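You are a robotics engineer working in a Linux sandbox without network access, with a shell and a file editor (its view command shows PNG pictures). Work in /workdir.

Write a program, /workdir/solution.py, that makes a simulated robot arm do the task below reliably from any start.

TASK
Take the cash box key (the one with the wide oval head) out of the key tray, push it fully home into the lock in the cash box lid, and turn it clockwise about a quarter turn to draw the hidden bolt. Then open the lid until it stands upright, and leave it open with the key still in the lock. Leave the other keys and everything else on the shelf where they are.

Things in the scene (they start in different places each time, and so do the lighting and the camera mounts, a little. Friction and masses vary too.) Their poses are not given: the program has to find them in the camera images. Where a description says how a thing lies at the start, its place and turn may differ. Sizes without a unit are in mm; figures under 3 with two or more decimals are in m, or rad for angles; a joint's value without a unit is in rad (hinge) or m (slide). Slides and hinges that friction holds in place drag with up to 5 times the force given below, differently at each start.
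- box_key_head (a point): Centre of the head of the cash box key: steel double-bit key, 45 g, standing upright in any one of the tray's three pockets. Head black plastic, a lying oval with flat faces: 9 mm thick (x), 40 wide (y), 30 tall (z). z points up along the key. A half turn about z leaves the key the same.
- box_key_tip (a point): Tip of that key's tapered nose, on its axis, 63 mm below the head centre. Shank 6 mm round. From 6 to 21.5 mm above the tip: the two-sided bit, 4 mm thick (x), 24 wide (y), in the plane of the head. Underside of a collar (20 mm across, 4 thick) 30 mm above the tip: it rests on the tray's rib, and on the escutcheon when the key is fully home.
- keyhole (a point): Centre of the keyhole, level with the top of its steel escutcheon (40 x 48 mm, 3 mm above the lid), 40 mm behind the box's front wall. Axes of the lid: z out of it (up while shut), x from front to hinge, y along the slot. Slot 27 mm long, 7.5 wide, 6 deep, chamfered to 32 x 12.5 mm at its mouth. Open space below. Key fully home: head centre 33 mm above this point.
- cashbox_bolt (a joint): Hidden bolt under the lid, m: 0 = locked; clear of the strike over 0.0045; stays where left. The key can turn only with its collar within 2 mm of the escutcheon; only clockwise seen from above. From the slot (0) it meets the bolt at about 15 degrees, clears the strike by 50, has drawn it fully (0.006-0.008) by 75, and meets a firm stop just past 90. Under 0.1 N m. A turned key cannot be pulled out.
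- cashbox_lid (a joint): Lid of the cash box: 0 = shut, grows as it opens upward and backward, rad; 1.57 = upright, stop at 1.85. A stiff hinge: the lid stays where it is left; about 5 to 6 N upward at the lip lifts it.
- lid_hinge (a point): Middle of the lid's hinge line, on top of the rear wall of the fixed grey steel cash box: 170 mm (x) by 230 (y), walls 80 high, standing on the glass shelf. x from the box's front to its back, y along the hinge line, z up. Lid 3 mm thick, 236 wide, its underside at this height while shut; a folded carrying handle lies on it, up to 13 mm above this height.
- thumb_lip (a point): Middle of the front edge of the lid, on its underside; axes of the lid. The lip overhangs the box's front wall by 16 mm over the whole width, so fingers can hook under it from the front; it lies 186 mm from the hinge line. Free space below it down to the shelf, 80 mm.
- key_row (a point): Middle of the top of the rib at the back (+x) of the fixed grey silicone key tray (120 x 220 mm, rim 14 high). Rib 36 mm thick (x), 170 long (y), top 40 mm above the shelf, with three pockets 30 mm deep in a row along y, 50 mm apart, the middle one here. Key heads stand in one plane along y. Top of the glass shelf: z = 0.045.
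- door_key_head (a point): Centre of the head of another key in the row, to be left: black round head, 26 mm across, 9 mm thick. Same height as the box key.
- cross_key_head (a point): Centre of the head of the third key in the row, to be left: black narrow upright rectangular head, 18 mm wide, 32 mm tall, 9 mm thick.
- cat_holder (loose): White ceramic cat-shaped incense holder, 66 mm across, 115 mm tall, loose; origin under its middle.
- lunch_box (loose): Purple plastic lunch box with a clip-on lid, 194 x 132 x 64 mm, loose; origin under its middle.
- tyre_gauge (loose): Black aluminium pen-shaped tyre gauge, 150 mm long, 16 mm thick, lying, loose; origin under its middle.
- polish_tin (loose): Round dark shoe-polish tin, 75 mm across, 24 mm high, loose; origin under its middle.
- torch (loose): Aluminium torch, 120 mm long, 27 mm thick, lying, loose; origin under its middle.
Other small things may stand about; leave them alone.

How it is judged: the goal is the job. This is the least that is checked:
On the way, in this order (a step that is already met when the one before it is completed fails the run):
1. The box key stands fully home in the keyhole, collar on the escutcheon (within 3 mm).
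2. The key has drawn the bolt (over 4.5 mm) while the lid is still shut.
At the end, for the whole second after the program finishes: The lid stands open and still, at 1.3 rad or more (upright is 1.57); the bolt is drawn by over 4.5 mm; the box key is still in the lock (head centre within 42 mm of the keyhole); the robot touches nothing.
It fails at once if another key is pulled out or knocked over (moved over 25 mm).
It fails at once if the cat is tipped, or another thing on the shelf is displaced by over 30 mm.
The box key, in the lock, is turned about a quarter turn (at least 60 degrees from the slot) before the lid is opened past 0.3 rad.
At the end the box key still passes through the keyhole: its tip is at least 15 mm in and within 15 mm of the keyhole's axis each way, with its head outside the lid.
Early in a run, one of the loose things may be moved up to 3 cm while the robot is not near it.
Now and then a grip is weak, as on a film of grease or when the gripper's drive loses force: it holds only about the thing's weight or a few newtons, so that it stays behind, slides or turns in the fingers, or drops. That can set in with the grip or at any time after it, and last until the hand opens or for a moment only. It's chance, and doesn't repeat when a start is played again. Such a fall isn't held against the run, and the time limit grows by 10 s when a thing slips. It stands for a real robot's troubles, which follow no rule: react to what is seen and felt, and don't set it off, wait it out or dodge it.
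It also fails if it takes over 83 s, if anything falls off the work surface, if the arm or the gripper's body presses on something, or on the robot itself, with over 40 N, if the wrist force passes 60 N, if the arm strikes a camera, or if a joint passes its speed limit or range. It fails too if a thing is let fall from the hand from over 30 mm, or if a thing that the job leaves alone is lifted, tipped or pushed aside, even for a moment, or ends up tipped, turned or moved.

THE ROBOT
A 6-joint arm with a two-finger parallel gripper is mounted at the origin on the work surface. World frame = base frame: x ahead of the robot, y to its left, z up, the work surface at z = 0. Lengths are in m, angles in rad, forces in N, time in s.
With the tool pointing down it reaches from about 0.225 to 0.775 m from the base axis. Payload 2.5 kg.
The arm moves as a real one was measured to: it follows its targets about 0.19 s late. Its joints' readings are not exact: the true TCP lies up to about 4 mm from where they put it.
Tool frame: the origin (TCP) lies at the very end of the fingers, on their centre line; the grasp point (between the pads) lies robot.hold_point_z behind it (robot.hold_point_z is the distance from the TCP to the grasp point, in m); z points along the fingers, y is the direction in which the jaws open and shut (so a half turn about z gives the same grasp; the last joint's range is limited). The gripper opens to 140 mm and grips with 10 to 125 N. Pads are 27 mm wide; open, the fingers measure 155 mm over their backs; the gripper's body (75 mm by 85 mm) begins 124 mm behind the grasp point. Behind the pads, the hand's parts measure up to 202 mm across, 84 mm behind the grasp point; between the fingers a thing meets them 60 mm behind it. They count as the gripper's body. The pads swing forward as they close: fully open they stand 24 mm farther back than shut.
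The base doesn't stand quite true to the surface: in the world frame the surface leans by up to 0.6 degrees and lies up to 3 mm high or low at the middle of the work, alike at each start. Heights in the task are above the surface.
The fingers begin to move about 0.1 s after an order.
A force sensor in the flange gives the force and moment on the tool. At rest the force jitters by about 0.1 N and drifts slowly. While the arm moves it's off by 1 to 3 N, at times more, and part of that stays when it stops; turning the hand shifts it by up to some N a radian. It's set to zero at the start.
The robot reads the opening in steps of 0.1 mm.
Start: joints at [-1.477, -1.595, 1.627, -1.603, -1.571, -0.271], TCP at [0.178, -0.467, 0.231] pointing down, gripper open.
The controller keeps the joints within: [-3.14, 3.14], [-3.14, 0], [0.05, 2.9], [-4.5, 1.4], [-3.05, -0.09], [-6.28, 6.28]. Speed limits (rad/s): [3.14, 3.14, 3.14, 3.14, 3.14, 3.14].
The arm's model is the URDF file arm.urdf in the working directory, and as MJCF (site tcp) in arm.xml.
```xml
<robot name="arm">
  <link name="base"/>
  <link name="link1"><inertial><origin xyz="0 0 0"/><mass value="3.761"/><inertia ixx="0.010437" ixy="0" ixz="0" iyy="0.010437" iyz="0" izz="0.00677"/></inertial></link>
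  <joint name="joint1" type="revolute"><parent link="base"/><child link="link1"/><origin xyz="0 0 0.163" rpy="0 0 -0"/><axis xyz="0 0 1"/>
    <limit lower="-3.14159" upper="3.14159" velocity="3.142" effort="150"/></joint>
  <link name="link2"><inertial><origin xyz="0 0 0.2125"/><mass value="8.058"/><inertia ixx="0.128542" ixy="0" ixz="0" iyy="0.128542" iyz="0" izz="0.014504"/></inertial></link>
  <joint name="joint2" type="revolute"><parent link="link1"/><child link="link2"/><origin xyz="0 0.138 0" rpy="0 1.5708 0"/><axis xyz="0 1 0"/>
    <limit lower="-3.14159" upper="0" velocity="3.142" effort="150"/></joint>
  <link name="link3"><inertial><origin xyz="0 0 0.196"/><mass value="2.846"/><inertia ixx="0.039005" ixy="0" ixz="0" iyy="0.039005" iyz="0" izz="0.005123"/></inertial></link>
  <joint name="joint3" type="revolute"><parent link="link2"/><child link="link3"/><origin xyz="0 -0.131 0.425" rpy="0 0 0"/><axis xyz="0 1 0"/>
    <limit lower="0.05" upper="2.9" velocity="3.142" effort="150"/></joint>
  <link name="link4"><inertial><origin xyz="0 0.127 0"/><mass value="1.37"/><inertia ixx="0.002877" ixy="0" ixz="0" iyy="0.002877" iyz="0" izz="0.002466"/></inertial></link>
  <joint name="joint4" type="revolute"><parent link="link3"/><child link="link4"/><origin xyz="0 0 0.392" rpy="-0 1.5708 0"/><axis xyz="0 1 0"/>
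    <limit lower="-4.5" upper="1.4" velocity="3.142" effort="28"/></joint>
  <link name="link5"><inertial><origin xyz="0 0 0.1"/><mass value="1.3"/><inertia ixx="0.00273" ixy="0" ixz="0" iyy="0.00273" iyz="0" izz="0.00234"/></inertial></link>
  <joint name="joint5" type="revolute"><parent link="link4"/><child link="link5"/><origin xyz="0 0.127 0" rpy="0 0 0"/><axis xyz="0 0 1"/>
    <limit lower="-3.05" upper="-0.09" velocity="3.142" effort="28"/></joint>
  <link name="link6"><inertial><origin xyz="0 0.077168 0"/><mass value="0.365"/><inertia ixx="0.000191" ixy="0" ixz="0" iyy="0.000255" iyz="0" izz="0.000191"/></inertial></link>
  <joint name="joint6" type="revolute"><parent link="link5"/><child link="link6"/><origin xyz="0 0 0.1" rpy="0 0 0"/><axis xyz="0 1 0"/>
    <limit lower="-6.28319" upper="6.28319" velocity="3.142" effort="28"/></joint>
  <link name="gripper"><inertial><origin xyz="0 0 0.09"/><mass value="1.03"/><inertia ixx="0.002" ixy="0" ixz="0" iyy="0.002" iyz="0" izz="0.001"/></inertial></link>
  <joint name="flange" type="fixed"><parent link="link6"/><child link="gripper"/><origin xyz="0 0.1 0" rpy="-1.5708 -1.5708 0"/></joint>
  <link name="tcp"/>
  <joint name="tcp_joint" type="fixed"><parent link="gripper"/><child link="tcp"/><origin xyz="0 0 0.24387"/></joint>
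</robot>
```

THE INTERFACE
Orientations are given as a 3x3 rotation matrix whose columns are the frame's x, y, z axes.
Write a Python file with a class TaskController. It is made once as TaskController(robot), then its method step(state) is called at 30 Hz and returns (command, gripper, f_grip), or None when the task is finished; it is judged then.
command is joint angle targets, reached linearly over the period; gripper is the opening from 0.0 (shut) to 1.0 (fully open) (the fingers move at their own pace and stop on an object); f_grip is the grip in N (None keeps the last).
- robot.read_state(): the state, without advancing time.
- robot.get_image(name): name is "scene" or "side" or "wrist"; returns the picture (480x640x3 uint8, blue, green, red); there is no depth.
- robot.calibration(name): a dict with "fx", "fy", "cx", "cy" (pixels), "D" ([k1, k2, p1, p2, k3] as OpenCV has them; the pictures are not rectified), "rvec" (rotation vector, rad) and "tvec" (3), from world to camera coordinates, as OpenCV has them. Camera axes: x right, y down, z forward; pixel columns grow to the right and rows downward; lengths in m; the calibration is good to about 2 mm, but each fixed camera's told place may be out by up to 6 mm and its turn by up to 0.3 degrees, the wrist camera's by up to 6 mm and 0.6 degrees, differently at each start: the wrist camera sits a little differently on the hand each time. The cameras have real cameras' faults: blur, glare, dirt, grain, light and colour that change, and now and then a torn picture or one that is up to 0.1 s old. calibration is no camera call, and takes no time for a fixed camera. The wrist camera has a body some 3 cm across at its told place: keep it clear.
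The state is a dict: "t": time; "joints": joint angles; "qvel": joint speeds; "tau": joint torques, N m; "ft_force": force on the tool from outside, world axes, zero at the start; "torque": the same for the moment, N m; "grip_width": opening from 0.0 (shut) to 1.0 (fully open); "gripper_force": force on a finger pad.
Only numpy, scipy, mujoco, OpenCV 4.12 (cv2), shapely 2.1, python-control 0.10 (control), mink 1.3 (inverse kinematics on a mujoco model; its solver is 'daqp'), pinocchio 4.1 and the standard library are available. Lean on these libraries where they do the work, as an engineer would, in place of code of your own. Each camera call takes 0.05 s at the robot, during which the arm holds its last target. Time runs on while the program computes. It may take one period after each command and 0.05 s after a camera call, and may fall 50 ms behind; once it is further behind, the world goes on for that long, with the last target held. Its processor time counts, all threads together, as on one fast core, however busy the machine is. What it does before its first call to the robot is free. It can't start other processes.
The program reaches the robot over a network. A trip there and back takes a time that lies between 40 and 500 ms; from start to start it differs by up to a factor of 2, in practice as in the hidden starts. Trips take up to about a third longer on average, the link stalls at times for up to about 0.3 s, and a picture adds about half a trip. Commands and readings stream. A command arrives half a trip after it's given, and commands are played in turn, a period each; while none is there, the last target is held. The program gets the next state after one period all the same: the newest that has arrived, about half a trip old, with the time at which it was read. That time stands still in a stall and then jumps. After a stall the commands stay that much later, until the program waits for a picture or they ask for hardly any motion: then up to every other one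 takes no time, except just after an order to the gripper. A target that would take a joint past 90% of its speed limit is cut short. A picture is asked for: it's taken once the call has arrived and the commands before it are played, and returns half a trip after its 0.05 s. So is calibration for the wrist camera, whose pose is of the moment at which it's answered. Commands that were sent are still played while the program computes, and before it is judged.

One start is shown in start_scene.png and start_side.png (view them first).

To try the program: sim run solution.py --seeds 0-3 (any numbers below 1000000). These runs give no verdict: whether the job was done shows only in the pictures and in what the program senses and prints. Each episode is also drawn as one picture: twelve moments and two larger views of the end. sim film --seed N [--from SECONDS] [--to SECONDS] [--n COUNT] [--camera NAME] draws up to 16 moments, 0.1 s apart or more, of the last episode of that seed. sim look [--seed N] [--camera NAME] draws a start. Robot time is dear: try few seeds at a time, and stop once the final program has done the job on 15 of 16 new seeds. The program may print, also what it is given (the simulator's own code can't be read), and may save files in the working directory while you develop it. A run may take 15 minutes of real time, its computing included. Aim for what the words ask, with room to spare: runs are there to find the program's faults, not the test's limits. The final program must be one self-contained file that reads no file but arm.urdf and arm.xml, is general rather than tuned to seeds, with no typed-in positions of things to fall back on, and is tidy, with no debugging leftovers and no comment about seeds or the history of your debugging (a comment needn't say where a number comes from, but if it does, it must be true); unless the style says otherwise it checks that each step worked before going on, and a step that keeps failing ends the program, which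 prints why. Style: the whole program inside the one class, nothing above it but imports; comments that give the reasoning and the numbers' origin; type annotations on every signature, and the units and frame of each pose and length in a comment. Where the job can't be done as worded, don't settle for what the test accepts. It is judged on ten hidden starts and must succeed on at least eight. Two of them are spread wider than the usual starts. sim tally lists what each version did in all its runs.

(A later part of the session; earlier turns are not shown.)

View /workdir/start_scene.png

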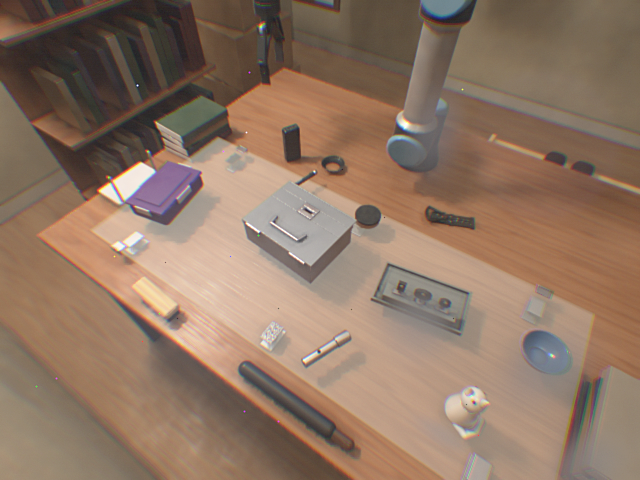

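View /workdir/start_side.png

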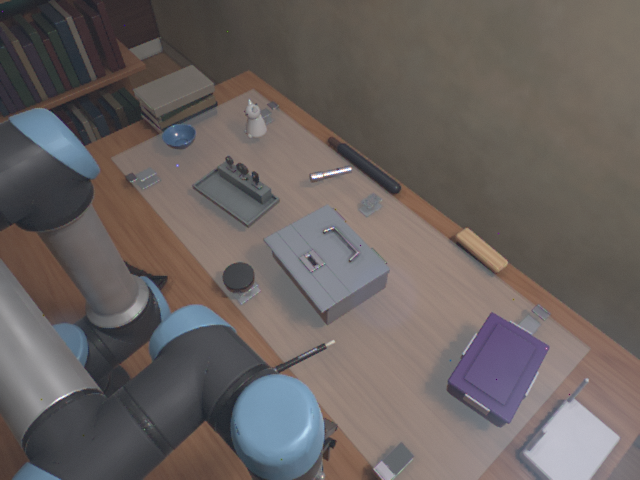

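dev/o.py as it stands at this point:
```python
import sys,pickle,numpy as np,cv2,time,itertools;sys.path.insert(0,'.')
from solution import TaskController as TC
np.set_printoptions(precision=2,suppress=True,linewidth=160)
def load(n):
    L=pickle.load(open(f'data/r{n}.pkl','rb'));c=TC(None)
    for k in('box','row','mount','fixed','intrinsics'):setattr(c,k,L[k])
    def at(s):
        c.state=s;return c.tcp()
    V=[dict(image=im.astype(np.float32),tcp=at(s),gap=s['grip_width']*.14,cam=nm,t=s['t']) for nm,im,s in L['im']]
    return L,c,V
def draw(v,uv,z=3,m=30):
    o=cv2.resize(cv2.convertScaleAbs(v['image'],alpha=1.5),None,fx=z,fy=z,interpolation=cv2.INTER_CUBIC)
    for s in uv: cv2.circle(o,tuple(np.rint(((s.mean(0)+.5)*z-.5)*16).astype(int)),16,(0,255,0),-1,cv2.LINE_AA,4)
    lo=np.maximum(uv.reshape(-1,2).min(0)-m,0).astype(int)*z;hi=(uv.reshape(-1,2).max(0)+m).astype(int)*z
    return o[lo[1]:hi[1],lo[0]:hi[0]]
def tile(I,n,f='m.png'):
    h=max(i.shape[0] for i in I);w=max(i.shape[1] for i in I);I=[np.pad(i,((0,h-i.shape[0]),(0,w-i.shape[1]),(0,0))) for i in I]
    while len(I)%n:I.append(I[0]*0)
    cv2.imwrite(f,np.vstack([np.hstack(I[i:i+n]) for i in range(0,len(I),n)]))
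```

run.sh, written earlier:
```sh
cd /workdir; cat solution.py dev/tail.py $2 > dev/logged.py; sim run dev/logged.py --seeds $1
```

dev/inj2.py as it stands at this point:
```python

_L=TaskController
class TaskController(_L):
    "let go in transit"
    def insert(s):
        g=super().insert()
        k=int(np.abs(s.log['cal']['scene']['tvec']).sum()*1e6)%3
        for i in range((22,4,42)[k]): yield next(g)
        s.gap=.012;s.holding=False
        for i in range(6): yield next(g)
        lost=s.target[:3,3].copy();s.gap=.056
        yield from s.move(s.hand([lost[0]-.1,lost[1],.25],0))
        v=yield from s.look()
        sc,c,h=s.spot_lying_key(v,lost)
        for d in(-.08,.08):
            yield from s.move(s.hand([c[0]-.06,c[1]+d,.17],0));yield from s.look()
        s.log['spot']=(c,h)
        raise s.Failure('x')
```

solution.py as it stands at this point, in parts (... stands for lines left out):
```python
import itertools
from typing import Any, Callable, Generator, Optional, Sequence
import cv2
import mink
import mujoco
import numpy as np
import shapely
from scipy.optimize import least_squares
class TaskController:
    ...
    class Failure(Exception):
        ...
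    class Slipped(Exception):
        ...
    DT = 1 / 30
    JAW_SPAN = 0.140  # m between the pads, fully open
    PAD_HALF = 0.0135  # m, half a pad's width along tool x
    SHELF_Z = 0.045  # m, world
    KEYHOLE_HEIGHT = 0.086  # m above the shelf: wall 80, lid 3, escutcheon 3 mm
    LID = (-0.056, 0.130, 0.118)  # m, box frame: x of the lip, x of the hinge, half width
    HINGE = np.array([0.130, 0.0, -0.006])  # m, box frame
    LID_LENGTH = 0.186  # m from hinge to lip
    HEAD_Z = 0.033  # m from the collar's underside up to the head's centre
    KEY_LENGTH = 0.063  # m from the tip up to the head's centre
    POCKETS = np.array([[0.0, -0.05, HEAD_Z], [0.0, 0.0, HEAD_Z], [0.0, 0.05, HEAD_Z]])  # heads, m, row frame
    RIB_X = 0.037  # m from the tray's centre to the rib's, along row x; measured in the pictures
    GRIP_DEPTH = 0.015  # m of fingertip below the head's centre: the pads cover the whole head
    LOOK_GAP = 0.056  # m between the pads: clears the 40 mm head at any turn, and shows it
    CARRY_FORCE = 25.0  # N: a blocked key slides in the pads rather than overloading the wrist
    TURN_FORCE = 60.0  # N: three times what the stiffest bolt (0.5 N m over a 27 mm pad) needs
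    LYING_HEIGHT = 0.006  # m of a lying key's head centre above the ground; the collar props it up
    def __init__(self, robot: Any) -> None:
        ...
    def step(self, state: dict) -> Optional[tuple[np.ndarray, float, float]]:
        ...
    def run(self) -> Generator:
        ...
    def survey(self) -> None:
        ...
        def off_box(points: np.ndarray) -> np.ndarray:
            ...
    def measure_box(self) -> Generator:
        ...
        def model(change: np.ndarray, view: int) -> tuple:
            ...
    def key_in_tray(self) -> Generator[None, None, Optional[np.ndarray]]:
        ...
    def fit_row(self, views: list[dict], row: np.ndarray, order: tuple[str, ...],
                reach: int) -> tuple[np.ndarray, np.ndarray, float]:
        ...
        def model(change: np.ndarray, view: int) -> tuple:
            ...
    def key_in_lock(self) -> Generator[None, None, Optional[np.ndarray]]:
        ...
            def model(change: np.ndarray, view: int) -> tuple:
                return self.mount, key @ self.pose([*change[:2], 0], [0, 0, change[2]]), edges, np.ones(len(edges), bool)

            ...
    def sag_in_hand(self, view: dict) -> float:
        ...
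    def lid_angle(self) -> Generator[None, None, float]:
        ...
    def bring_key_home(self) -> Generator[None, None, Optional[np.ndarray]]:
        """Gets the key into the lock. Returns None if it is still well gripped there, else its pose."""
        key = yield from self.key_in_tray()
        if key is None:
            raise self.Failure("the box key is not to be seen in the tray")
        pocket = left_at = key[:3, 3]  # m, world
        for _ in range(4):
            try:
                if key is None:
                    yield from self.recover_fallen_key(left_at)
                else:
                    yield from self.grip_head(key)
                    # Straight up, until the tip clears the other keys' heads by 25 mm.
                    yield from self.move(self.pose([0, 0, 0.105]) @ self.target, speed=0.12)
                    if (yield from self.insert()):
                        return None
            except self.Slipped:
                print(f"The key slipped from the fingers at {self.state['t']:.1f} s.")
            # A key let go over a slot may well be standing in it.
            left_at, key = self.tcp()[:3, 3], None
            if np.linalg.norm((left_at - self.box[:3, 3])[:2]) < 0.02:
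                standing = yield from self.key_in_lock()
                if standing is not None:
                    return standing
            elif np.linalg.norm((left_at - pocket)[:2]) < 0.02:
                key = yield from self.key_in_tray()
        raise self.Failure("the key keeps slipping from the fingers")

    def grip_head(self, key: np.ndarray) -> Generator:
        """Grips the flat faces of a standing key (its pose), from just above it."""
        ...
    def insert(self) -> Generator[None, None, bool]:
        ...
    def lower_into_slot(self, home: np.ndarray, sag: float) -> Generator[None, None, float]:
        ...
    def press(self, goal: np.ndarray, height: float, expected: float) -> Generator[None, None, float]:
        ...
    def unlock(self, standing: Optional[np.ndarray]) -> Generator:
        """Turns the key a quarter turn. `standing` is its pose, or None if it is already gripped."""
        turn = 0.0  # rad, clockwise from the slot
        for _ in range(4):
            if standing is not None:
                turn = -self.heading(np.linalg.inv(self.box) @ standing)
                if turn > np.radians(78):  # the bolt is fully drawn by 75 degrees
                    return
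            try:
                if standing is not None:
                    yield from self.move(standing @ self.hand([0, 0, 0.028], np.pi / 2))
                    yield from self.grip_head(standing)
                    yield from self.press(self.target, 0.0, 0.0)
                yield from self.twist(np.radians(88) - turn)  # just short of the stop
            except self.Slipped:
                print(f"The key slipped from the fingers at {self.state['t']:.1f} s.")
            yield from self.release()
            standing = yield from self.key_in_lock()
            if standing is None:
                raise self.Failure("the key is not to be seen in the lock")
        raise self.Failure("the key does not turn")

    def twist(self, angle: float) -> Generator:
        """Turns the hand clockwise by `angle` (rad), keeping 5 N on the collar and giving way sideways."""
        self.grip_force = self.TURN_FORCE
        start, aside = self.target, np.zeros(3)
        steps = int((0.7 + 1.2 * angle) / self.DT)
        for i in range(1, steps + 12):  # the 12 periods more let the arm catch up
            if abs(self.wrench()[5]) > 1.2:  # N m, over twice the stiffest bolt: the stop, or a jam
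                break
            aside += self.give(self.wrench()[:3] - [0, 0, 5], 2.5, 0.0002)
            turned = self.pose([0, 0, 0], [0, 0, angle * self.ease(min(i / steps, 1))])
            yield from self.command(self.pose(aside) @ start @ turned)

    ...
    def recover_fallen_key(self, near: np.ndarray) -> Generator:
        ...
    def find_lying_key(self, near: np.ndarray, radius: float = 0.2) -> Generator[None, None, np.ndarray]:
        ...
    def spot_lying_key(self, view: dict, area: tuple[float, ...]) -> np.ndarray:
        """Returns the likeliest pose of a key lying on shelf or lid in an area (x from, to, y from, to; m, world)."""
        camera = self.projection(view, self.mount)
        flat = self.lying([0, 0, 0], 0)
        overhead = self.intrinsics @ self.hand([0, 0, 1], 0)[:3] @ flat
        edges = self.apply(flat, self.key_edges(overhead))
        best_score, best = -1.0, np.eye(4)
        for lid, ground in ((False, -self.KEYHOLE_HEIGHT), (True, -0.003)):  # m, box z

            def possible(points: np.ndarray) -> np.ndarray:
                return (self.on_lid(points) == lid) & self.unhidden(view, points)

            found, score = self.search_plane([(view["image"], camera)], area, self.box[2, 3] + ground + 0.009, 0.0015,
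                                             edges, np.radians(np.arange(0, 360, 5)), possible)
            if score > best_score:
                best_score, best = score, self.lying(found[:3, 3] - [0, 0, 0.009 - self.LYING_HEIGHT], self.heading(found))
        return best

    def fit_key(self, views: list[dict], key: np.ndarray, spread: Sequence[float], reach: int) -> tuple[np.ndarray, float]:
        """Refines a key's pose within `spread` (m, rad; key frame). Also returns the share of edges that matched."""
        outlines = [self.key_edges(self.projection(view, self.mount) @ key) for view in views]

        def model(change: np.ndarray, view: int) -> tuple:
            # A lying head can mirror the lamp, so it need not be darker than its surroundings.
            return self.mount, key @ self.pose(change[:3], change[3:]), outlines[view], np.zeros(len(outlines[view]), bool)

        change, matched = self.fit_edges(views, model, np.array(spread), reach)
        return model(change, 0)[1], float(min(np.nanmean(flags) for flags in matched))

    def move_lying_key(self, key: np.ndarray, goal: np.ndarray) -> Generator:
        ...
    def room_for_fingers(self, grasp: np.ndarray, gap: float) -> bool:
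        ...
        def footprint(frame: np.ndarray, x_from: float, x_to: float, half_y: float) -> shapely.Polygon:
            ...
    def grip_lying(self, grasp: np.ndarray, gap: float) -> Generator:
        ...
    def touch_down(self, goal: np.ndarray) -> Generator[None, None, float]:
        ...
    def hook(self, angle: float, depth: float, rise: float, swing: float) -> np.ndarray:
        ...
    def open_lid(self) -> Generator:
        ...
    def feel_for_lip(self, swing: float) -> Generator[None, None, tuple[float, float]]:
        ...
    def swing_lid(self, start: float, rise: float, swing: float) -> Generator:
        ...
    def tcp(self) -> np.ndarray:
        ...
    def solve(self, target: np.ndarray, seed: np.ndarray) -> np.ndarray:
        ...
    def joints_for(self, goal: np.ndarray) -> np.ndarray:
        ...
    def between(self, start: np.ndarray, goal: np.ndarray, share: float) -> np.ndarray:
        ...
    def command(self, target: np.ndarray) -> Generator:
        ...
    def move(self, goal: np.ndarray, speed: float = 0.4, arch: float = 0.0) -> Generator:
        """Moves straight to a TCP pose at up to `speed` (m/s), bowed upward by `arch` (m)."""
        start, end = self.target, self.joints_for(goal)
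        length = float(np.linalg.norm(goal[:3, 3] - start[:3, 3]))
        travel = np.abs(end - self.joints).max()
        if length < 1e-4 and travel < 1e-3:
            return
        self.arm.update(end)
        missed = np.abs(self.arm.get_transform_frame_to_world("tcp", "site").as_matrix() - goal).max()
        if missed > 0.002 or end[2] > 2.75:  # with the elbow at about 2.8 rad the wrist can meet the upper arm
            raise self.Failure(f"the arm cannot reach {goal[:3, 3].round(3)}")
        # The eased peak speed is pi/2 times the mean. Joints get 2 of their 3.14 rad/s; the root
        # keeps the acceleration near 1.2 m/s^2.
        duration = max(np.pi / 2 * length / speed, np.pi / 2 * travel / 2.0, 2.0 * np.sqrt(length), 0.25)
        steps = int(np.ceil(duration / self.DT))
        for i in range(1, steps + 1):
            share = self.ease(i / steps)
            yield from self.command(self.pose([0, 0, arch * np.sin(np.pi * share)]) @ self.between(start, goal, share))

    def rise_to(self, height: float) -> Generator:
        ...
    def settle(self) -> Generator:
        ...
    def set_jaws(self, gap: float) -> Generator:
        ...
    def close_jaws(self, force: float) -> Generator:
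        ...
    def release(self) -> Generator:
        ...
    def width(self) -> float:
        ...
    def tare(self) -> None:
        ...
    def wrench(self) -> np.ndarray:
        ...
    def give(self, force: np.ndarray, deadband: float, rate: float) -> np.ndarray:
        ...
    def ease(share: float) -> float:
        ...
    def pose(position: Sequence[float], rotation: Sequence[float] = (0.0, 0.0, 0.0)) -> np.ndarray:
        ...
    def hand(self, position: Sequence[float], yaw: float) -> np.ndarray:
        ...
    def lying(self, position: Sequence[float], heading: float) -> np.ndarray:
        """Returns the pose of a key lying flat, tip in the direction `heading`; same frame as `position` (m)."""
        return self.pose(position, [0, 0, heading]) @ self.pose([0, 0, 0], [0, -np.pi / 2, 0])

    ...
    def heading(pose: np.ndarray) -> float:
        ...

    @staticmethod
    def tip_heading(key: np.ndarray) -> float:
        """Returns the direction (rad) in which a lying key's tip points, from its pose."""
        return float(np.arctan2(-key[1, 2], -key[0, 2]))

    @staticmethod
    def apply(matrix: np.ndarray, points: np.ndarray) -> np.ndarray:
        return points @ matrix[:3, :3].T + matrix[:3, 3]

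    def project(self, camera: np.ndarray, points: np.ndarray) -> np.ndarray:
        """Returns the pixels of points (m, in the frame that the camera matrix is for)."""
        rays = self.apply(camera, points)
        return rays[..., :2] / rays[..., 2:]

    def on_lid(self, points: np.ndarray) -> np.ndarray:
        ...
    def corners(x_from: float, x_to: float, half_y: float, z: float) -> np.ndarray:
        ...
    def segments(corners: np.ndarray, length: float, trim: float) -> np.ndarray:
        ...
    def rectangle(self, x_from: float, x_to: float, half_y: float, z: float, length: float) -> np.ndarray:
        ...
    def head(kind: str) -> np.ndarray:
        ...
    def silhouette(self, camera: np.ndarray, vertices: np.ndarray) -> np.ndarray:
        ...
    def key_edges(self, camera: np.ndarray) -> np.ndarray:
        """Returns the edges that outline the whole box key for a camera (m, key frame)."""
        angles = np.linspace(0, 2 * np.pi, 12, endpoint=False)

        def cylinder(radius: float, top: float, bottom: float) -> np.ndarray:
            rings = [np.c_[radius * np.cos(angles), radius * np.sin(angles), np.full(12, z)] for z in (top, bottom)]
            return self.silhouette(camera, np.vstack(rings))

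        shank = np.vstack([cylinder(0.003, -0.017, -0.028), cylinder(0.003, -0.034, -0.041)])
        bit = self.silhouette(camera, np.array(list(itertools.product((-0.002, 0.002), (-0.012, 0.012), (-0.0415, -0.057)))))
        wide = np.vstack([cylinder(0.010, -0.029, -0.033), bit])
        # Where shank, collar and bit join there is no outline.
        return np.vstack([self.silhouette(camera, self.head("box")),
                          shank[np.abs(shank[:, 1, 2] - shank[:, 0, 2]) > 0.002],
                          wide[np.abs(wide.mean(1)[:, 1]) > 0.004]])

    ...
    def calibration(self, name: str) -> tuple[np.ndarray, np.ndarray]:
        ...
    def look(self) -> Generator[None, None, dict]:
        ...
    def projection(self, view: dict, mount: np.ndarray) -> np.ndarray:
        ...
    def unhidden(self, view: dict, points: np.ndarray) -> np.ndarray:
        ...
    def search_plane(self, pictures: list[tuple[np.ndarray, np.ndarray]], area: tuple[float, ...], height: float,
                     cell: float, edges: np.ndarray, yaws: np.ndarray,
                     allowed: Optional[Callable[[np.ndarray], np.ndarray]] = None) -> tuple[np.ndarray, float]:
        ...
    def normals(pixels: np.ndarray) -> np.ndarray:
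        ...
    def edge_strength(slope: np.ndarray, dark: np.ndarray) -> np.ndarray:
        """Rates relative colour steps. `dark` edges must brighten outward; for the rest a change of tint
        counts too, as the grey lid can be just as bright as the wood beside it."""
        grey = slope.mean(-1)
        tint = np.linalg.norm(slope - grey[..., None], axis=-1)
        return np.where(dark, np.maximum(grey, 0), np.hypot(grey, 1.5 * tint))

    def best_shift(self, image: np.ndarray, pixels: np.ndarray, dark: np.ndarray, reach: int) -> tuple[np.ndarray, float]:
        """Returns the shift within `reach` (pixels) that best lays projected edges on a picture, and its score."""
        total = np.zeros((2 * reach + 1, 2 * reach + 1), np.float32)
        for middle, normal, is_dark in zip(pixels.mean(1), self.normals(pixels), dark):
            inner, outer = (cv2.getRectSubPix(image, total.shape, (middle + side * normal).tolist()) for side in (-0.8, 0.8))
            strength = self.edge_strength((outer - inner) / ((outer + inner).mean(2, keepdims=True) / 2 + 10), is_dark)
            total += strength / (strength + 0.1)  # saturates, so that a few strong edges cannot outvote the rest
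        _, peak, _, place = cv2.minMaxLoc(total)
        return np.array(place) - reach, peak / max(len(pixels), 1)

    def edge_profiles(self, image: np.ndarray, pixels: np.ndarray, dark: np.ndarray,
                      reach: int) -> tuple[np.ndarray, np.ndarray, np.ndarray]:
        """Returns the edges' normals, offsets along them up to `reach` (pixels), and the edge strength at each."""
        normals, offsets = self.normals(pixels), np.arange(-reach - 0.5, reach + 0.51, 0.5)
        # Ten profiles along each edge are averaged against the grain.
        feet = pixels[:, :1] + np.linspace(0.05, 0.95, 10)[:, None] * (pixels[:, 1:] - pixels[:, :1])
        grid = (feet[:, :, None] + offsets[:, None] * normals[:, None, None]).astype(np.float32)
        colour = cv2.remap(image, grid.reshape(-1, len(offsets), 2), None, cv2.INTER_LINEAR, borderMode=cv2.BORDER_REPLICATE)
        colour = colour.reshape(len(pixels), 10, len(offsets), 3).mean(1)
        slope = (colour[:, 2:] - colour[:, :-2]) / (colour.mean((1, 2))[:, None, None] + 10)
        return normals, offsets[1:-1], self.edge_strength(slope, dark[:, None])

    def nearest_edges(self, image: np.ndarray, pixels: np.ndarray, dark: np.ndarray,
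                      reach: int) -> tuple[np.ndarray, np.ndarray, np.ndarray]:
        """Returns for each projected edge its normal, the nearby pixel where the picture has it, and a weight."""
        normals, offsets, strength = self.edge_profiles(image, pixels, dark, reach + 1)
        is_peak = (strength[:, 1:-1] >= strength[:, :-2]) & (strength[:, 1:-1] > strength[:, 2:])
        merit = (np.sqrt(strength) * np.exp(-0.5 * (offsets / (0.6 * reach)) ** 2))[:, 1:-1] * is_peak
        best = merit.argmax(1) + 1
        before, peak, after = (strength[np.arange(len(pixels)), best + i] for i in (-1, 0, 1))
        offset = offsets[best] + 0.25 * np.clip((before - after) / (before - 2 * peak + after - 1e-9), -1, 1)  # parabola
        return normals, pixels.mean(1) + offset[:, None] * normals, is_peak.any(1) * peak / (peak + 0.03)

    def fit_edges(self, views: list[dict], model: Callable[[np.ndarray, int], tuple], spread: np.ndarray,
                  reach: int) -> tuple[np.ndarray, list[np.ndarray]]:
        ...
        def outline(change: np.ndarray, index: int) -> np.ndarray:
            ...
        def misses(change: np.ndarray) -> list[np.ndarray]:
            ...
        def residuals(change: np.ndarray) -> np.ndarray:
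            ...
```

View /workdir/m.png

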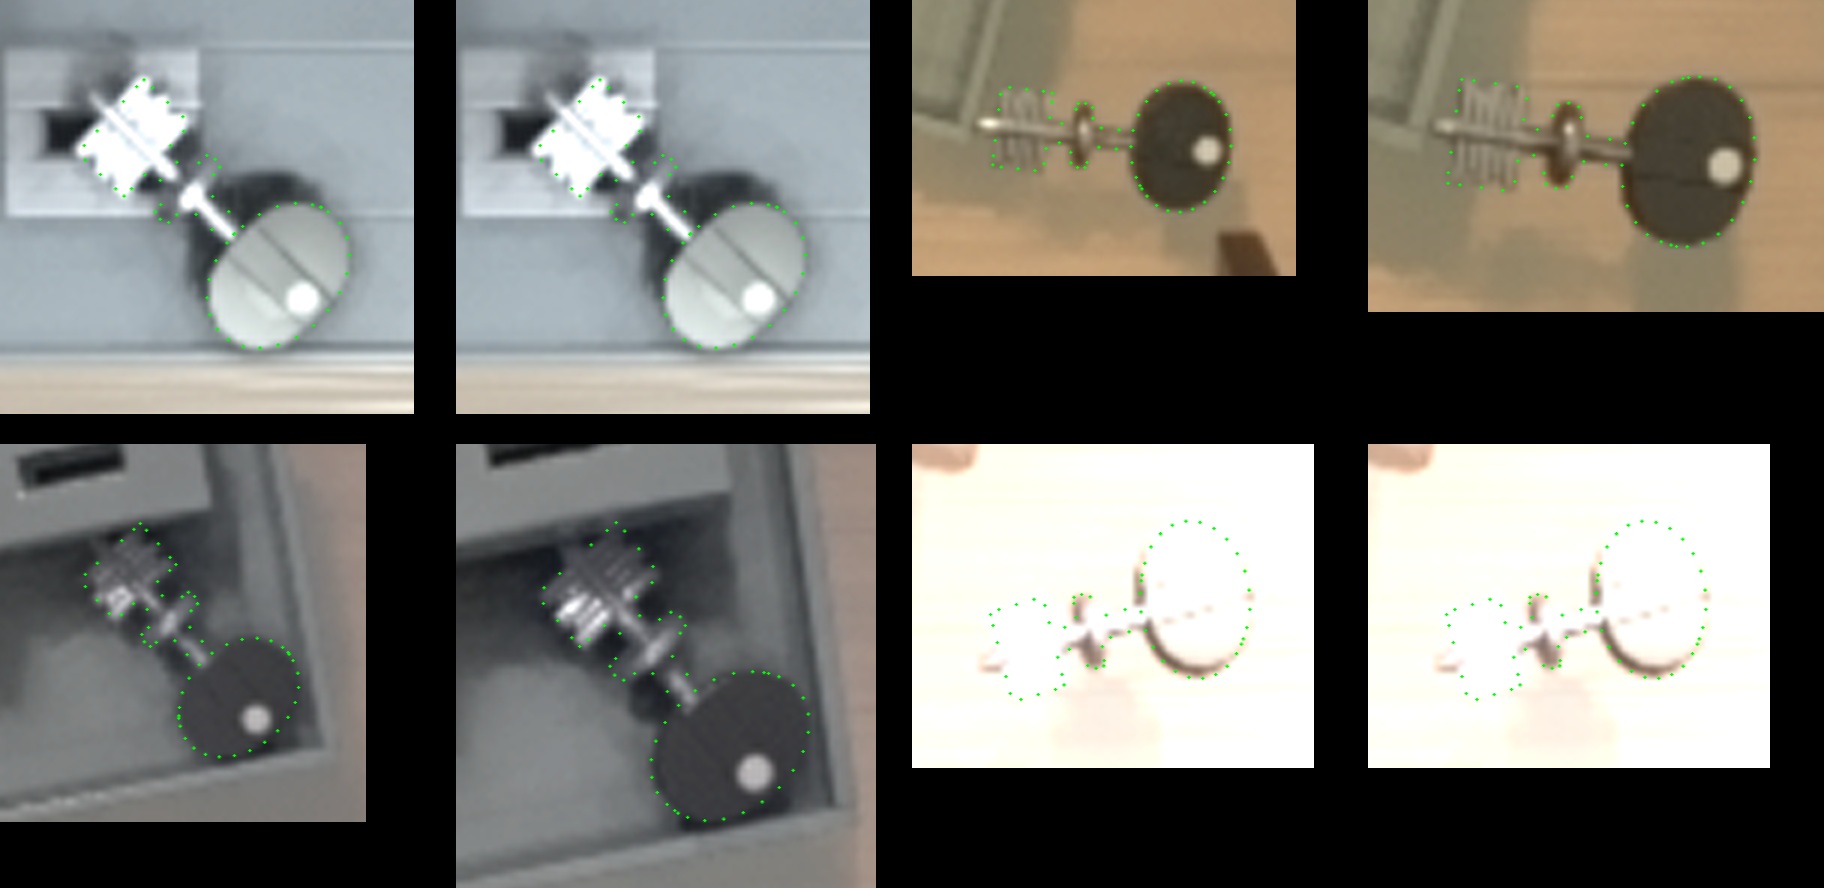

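```bash
cd /workdir; python - <<'E'
s=open('solution.py').read()
s=s.replace('''        return self.pose(position, [0, 0, heading]) @ self.pose([0, 0, 0], [0, -np.pi / 2, 0])''','''        # It rests on its collar and the far end of its head, which tips the head down by about 0.1 rad.
        return self.pose(position, [0, 0, heading]) @ self.pose([0, 0, 0], [0, -np.pi / 2 - 0.1, 0])''').replace("a key lying flat, tip","a lying key, tip")
open('solution.py','w').write(s)
E
cat > dev/inj2.py <<'E'

_L=TaskController
class TaskController(_L):
    "let go in transit"
    def insert(s):
        g=super().insert()
        k=int(np.abs(s.log['cal']['scene']['tvec']).sum()*1e6)%3
        for i in range((22,4,42)[k]): yield next(g)
        s.gap=.012
        for i in range(5): yield next(g)
        s.gap=0
        return (yield from g)
E
bash dev/run.sh 20,21 dev/inj2.py | grep -v -e fit_row -e fit_edges
```

```text
seed 20: ran (76.27 s, 1.07 s of it while the program computed)
  peaks (forces smoothed over 0.04 s; joint_speed as a share of its limit): {'wrist_N': 20.16, 'joint_speed': 0.63}
  printed:
    0.0 search_plane [ 0.516 -0.288  0.129] 0.7070
    0.0 search_plane [0.612 0.132 0.059] 0.6620
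    13.6 close_jaws None w=0.0080 gf=27 F=[ 0.7 -7.7  1.5]
    17.3 sag_in_hand -0.0100
    The key slipped from the fingers at 17.3 s.
    19.3 search_plane [ 0.5371 -0.4621  0.0542] 0.2175
    19.3 search_plane [ 0.4801 -0.3481  0.1372] 0.4461
    21.3 fit_key [ 0.4786 -0.3454  0.1361] 0.7333
    21.3 room_for_fingers True
    25.3 press 0.0002 w=0.0359 gf=2 F=[-1.   1.4  4.1]
    26.2 close_jaws None w=0.0196 gf=60 F=[-0.2 -0.2 -0.5]
    31.1 press 0.0040 w=0.0196 gf=61 F=[-1.2  0.2  5.6]
    34.4 search_plane [ 0.5132 -0.1592  0.0542] 0.1646
    34.4 search_plane [ 0.5462 -0.2012  0.1372] 0.4526
    35.9 fit_key [ 0.5483 -0.1998  0.1364] 0.7500
    41.1 press -0.0015 w=0.0559 gf=1 F=[-0.8  0.9  4. ]
    41.9 close_jaws None w=0.0317 gf=61 F=[ 0.3 -0.4 -0.5]
    45.1 fit_key [ 0.5419 -0.2841  0.2283] 0.9024
    51.0 press 0.0014 w=0.0317 gf=62 F=[-0.7  0.3  4.7]
    58.1 close_jaws None w=0.0080 gf=27 F=[-2.3 -3.2 -1. ]
    58.5 press 0.0000 w=0.0080 gf=27 F=[-0.6  0.6  4.1]
    61.5 twist None w=0.0065 gf=63 F=[-3.7  3.5  4.6]
    67.4 feel_for_lip 0.0146 0.0031 w=0.0000 gf=1 F=[-0.3 -0.4 -3.4]
    73.5 swing_lid None w=-0.0000 gf=2 F=[-5.2  0.1  3.5]
    74.9 lid_angle 1.5600
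    Done at 74.9 s: the key is turned in the lock and the lid is upright.
    log 79186 max q3 2.18
seed 21: ran (84.89 s, 1.29 s of it while the program computed)
  peaks (forces smoothed over 0.04 s; joint_speed as a share of its limit): {'wrist_N': 15.78, 'joint_speed': 0.66}
  printed:
    0.0 search_plane [ 0.579 -0.096  0.129] 0.6377
    0.0 search_plane [0.585 0.219 0.059] 0.6372
    14.0 close_jaws None w=0.0080 gf=27 F=[-1.1 -0.7  1.9]
    The key slipped from the fingers at 14.8 s.
    20.1 close_jaws None w=0.0080 gf=27 F=[-1.2 -0.5  1.8]
    The key slipped from the fingers at 22.1 s.
    24.3 search_plane [0.5019 0.0623 0.0539] 0.5397
    24.3 search_plane [ 0.5709 -0.0862  0.1369] 0.2639
    26.2 fit_key [0.5049 0.0631 0.0564] 0.9333
    26.2 room_for_fingers False
    26.2 room_for_fingers True
    32.9 press -0.0047 w=0.0520 gf=2 F=[-2.1  0.2  5.4]
    33.7 close_jaws None w=0.0322 gf=61 F=[-0.1  0.4  0.2]
    39.2 press 0.0025 w=0.0322 gf=61 F=[-0.9  0.   4.9]
    42.3 search_plane [0.6484 0.028  0.0539] 0.1582
    42.3 search_plane [ 0.6289 -0.0185  0.1369] 0.4610
    43.9 fit_key [ 0.633  -0.0188  0.1369] 0.7833
    48.6 press 0.0005 w=0.0559 gf=2 F=[-0.7  0.8  4. ]
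    49.4 close_jaws None w=0.0317 gf=62 F=[ 0.5  0.5 -0.7]
    52.5 fit_key [ 0.6098 -0.1003  0.2297] 0.9000
    58.0 press 0.0027 w=0.0308 gf=62 F=[-2.7  0.9  4.4]
    65.5 close_jaws None w=0.0080 gf=27 F=[-1.4  1.3  1.7]
    65.9 press 0.0000 w=0.0080 gf=27 F=[-1.2  0.8  4.6]
    68.8 twist None w=0.0067 gf=63 F=[-2.5  1.5  7.3]
    75.2 feel_for_lip 0.0144 0.0043 w=0.0000 gf=1 F=[-0.1 -0.4 -4.3]
    82.1 swing_lid None w=-0.0000 gf=3 F=[-5.6  1.8  4.1]
    83.5 lid_angle 1.5900
    Done at 83.5 s: the key is turned in the lock and the lid is upright.
    log 60282 max q3 2.35
seed 20 drawn, picture: /workdir/pics/film_31_20.png
seed 21 drawn, picture: /workdir/pics/film_31_21.png
2 run
```

```bash
cd /workdir; sim film --seed 21 --from 30 --to 62 --n 16 --camera scene
```

View /workdir/pics/film_31_21.png

View /workdir/pics/part_3_21.png

```text
picture: /workdir/pics/part_3_21.png
```

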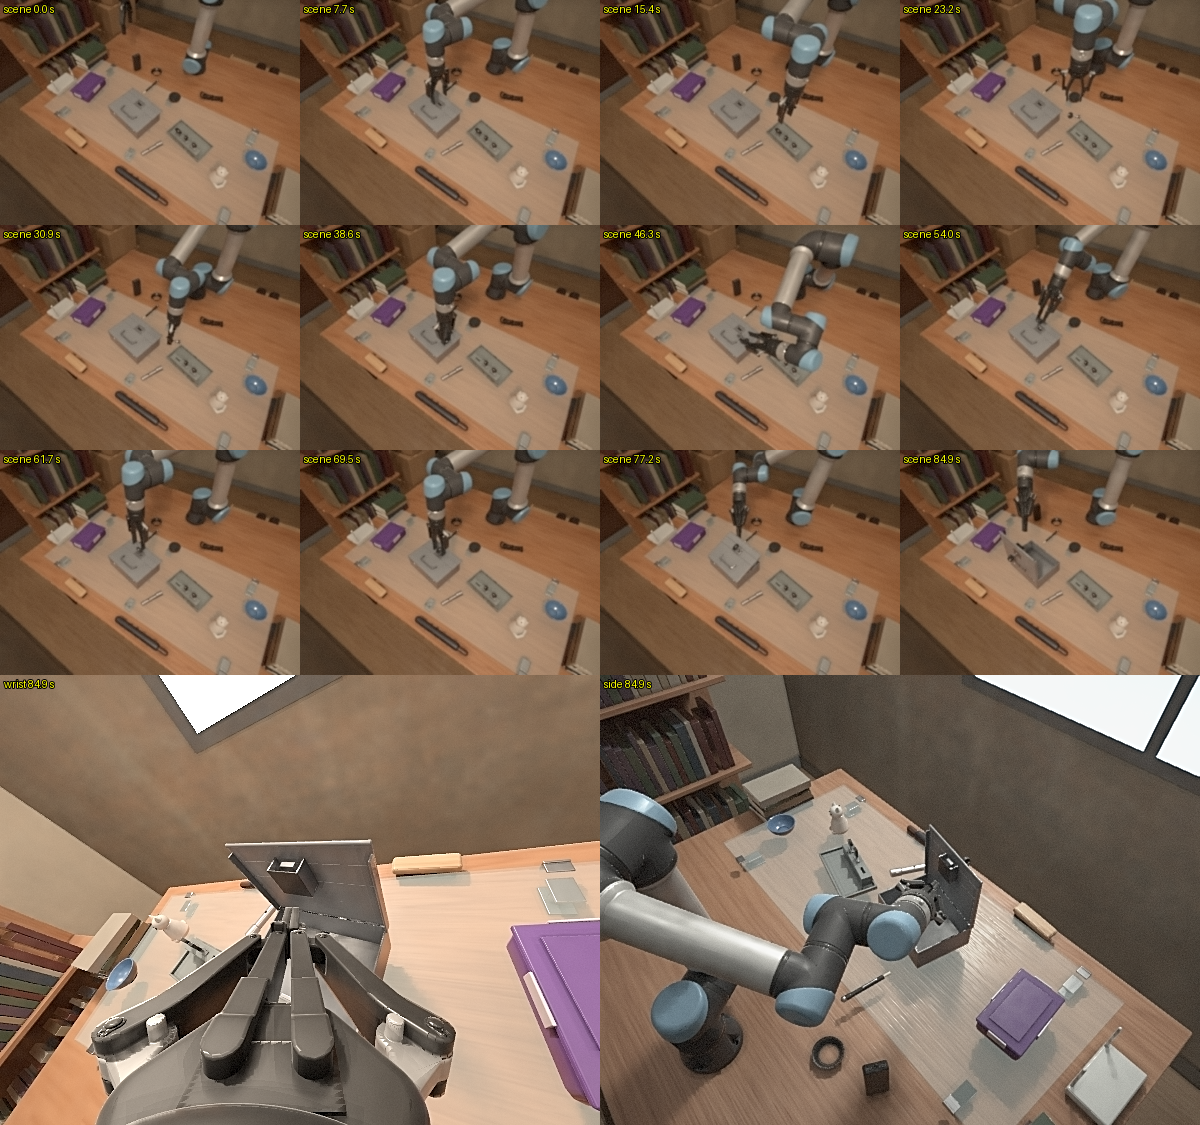

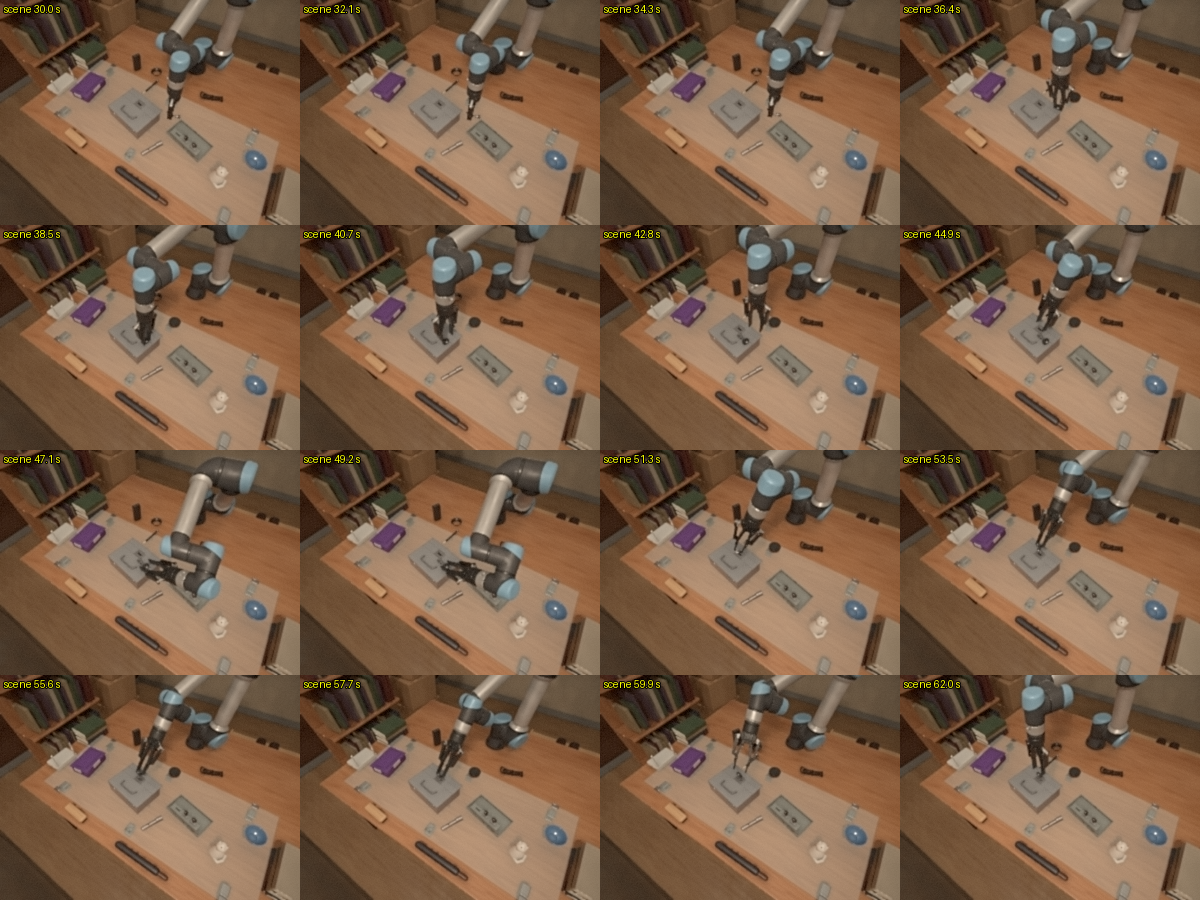

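```bash
cd /workdir; python - <<'E'
s=open('solution.py').read()
a=s.index("        turn = 0.0  # rad, clockwise from the slot");b=s.index("    def twist(")
s=s[:a]+'''        for _ in range(4):
            turn = 0.0
            try:
                if standing is not None:
                    turn = self.turn_of(standing)
                    yield from self.move(standing @ self.hand([0, 0, 0.028], np.pi / 2))
                    yield from self.grip_head(standing)
                    yield from self.press(self.target, 0.0, 0.0)
                yield from self.twist(np.radians(88) - turn)  # just short of the stop
            except self.Slipped:
                print(f"The key slipped from the fingers at {self.state['t']:.1f} s.")
            yield from self.release()
            standing = yield from self.key_in_lock()
            if standing is None:
                raise self.Failure("the key is not to be seen in the lock")
            if self.turn_of(standing) > np.radians(78):  # the bolt is fully drawn by 75 degrees
                return
        raise self.Failure("the key does not turn")

    def turn_of(self, key: np.ndarray) -> float:
        """Returns how far a key in the lock is turned clockwise from the slot (rad), from its pose."""
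        return -self.heading(np.linalg.inv(self.box) @ key)

'''+s[b:]
s=s.replace('''            return self.mount, key @ self.pose(change[:3], change[3:]), outlines[view], np.zeros(len(outlines[view]), bool)''','''            edges = outlines[view]
            return self.mount, key @ self.pose(change[:3], change[3:]), edges, np.zeros(len(edges), bool)''')
s=s.replace('''                return self.mount, key @ self.pose([*change[:2], 0], [0, 0, change[2]]), edges, np.ones(len(edges), bool)''','''                moved = key @ self.pose([*change[:2], 0], [0, 0, change[2]])
                return self.mount, moved, edges, np.ones(len(edges), bool)''')
s=s.replace('''                best_score, best = score, self.lying(found[:3, 3] - [0, 0, 0.009 - self.LYING_HEIGHT], self.heading(found))''','''                best_score = score
                best = self.lying(found[:3, 3] - [0, 0, 0.009 - self.LYING_HEIGHT], self.heading(found))''')
s=s.replace('''            found, score = self.search_plane([(view["image"], camera)], area,''','''            # The outline runs about 9 mm above the ground.
            found, score = self.search_plane([(view["image"], camera)], area,''')
s=s.replace('''spread: Sequence[float], reach: int) -> tuple[np.ndarray, float]:''','''spread: Sequence[float],
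                reach: int) -> tuple[np.ndarray, float]:''')
s=s.replace('''        bit = self.silhouette(camera, np.array(list(itertools.product((-0.002, 0.002), (-0.012, 0.012), (-0.0415, -0.057)))))
        wide = np.vstack([cylinder(0.010, -0.029, -0.033), bit])''','''        bit = np.vstack([self.corners(-0.002, 0.002, 0.012, z) for z in (-0.0415, -0.057)])
        wide = np.vstack([cylinder(0.010, -0.029, -0.033), self.silhouette(camera, bit)])''')
s=s.replace('''dark: np.ndarray, reach: int) -> tuple[np.ndarray, float]:''','''dark: np.ndarray,
                   reach: int) -> tuple[np.ndarray, float]:''')
s=s.replace('''(middle + side * normal).tolist()) for side in (-0.8, 0.8))''','''(middle + side * normal).tolist())
                            for side in (-0.8, 0.8))''')
s=s.replace('''None, cv2.INTER_LINEAR, borderMode''','''None, cv2.INTER_LINEAR,
                           borderMode''')
s=s.replace('''        offset = offsets[best] + 0.25 * np.clip((before - after) / (before - 2 * peak + after - 1e-9), -1, 1)  # parabola''','''        # The top of the parabola through three samples, half a pixel apart.
        offset = offsets[best] + 0.25 * np.clip((before - after) / (before - 2 * peak + after - 1e-9), -1, 1)''')
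s=s.replace('''    def apply(matrix: np.ndarray, points: np.ndarray) -> np.ndarray:
''','''    def apply(matrix: np.ndarray, points: np.ndarray) -> np.ndarray:
        """Carries points (m) from a pose's own frame into the frame that the pose is given in."""
''')
s=s.replace("the wrist can meet the upper arm","the wrist meets the arm")
open('solution.py','w').write(s)
E
awk 'length>120{print FILENAME":"NR": "length}' solution.py
cat > dev/o4.py <<'E'
from o import *
L,c,V=load('60282');a=np.array(L['tr']);q0=a[200,1:7];c.state=dict(grip_width=1);bad=0;res=[]
for x,y,yaw in itertools.product((.44,.5,.58,.66),(-.36,-.2,-.08,.05),(-.5,0,.5)):
    c.box=c.pose([x,y,.131],[0,0,yaw]);c.joints=q0.copy();c.state['joints']=q0;c.target=c.tcp();Q=[]
    try:
        for _ in c.move(c.box@c.hand([0,0,.063],0)):pass
        for sw in np.radians([0,10,20,28,35]):
            if c.joints_for(c.hook(0,-.008,-.004,sw))[2]<2.25:break
        for T in [c.hook(0,-.02,.04,sw),c.hook(0,-.008,-.004,sw)]+[c.hook(t,.017,0,sw) for t in np.linspace(0,1.57,6)]:
            for _ in c.move(T):Q.append(c.joints)
        Q=np.array(Q);res.append(np.r_[Q.min(0),Q.max(0),np.abs(np.diff(Q,axis=0)).max()*30])
    except c.Failure as e: print(x,y,yaw,np.degrees(sw),e)
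res=np.array(res);print(res[:,:6].min(0),res[:,6:].max(0))
E
python dev/o4.py
cat > dev/inj3.py <<'E'

_L=TaskController
class TaskController(_L):
    "odd: key gripped 6 mm off centre; even: dropped just above the lock"
    def grip_head(s,key):
        s.k=int(np.abs(s.log['cal']['scene']['tvec']).sum()*1e6)
        first=not hasattr(s,'f');s.f=1
        yield from super().grip_head(key@s.pose([0,.006*(first and s.k==52920+100000*(s.k//100000)),0]))
    def lower_into_slot(s,home,sag):
        if s.k%100000!=52920 and not hasattr(s,'g'):
            s.g=1
            yield from s.move(s.pose([.012,0,.05])@home);yield from s.settle()
            s.gap=.02;yield from s.move(s.pose([.012,0,.051])@home);s.gap=0;yield from s.set_jaws(0)
        return (yield from super().lower_into_slot(home,sag))
E
bash dev/run.sh 22,23 dev/inj3.py | grep -v -e fit_row
```

```text
0.44 0.05 -0.5 35.0 the arm cannot reach [0.34 0.04 0.17]
0.5 0.05 -0.5 35.0 the arm cannot reach [0.4  0.04 0.17]
0.58 0.05 -0.5 35.0 the arm cannot reach [0.49 0.04 0.12]
[-2.   -2.54  0.87 -3.4  -1.57 -2.13] [-0.13 -0.95  2.67 -0.76 -0.62  0.37  2.84]
seed 22: ran (54.73 s, 0.69 s of it while the program computed)
  peaks (forces smoothed over 0.04 s; joint_speed as a share of its limit): {'wrist_N': 21.76, 'joint_speed': 0.61}
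  printed:
    0.0 search_plane [ 0.51  -0.282  0.129] 0.6456
    0.0 search_plane [0.522 0.306 0.059] 0.6749
    7.6 fit_edges [ 1.4 -3.1 -2.6  3.5  0.3  4.5 -0.8 -2.7 -2.3 -1.8 -0.1  0.4] [1.0, 1.0, 1.0]
    10.5 fit_edges [ 0.7 -6.3  0.6  8.4  0.  -0.8 -0.2  0.   0.5  0.5] [0.92]
    12.2 fit_edges [-2.   0.2  4.   5.6 -0.1 -0.6 -0.4 -0.  -0.1  0. ] [0.83, 0.89]
    14.0 close_jaws None w=0.0080 gf=27 F=[2.2 1.5 1.3]
    18.3 sag_in_hand -0.0110
    21.3 press 0.0249 w=0.0080 gf=27 F=[-0.2  0.9  6.8]
    23.2 sag_in_hand -0.0110
    29.2 press 0.0011 w=0.0080 gf=27 F=[-0.8  0.   4.2]
    32.5 fit_edges [ 0.4 -1.5  2.3] [0.93]
    35.6 close_jaws None w=0.0081 gf=27 F=[ 0.3 -0.6  1.1]
    36.0 press 0.0000 w=0.0081 gf=27 F=[-0.9  0.8  4.2]
    38.9 twist None w=0.0089 gf=4 F=[-1.  -1.3 -0.6]
    40.8 fit_edges [ 1.3  3.1 41.2] [1.0]
    45.0 feel_for_lip 0.0146 0.0053 w=0.0000 gf=1 F=[-0.6  0.2 -3.4]
    52.0 swing_lid None w=0.0000 gf=3 F=[-6.  -2.5  2.4]
    53.4 lid_angle 1.5600
    Done at 53.4 s: the key is turned in the lock and the lid is upright.
    log 52920 max q3 2.11
seed 23: ran (59.33 s, 0.78 s of it while the program computed)
  peaks (forces smoothed over 0.04 s; joint_speed as a share of its limit): {'wrist_N': 28.16, 'joint_speed': 0.62}
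  printed:
    0.0 search_plane [ 0.528 -0.192  0.129] 0.5862
    0.0 search_plane [0.576 0.237 0.059] 0.6874
    8.8 fit_edges [  3.8   3.1   1.9  -1.9   2.  -26.4  -0.3  -3.9   0.4  -1.7  -2.5  -1.5] [1.0, 1.0, 0.97]
    11.6 fit_edges [  6.5  -3.   -1.8 -15.   -0.3  -0.6   0.6  -0.   -0.    0.3] [0.95]
    13.5 fit_edges [-2.4  0.1  4.  -9.   0.1  0.1 -0.3 -0.2 -0.1  0.1] [0.86, 0.82]
    15.5 close_jaws None w=0.0080 gf=27 F=[-7.1  1.7  1.3]
    19.4 sag_in_hand 0.0030
    25.3 press 0.0212 w=0.0071 gf=28 F=[1.1 1.8 5.7]
    27.2 sag_in_hand 0.0210
    33.3 press 0.0213 w=0.0071 gf=28 F=[-1.1  0.5  4.6]
    36.7 fit_edges [ 0.5  1.2 -6.1] [0.82]
    40.1 close_jaws None w=0.0080 gf=27 F=[-0.6  0.4  2.1]
    40.7 press -0.0000 w=0.0080 gf=27 F=[-0.9  0.7  4.6]
    43.6 twist None w=0.0065 gf=62 F=[-0.6  3.4  4.1]
    45.8 fit_edges [-0.7 -0.3 37.3] [1.0]
    50.1 feel_for_lip 0.0173 0.0016 w=0.0000 gf=1 F=[-0.1 -0.4 -3.8]
    56.4 swing_lid None w=-0.0000 gf=3 F=[-5.6  0.4  3.8]
    58.0 lid_angle 1.5600
    Done at 58.0 s: the key is turned in the lock and the lid is upright.
    log 01878 max q3 2.16
seed 22 drawn, picture: /workdir/pics/film_33_22.png
seed 23 drawn, picture: /workdir/pics/film_33_23.png
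2 run
```

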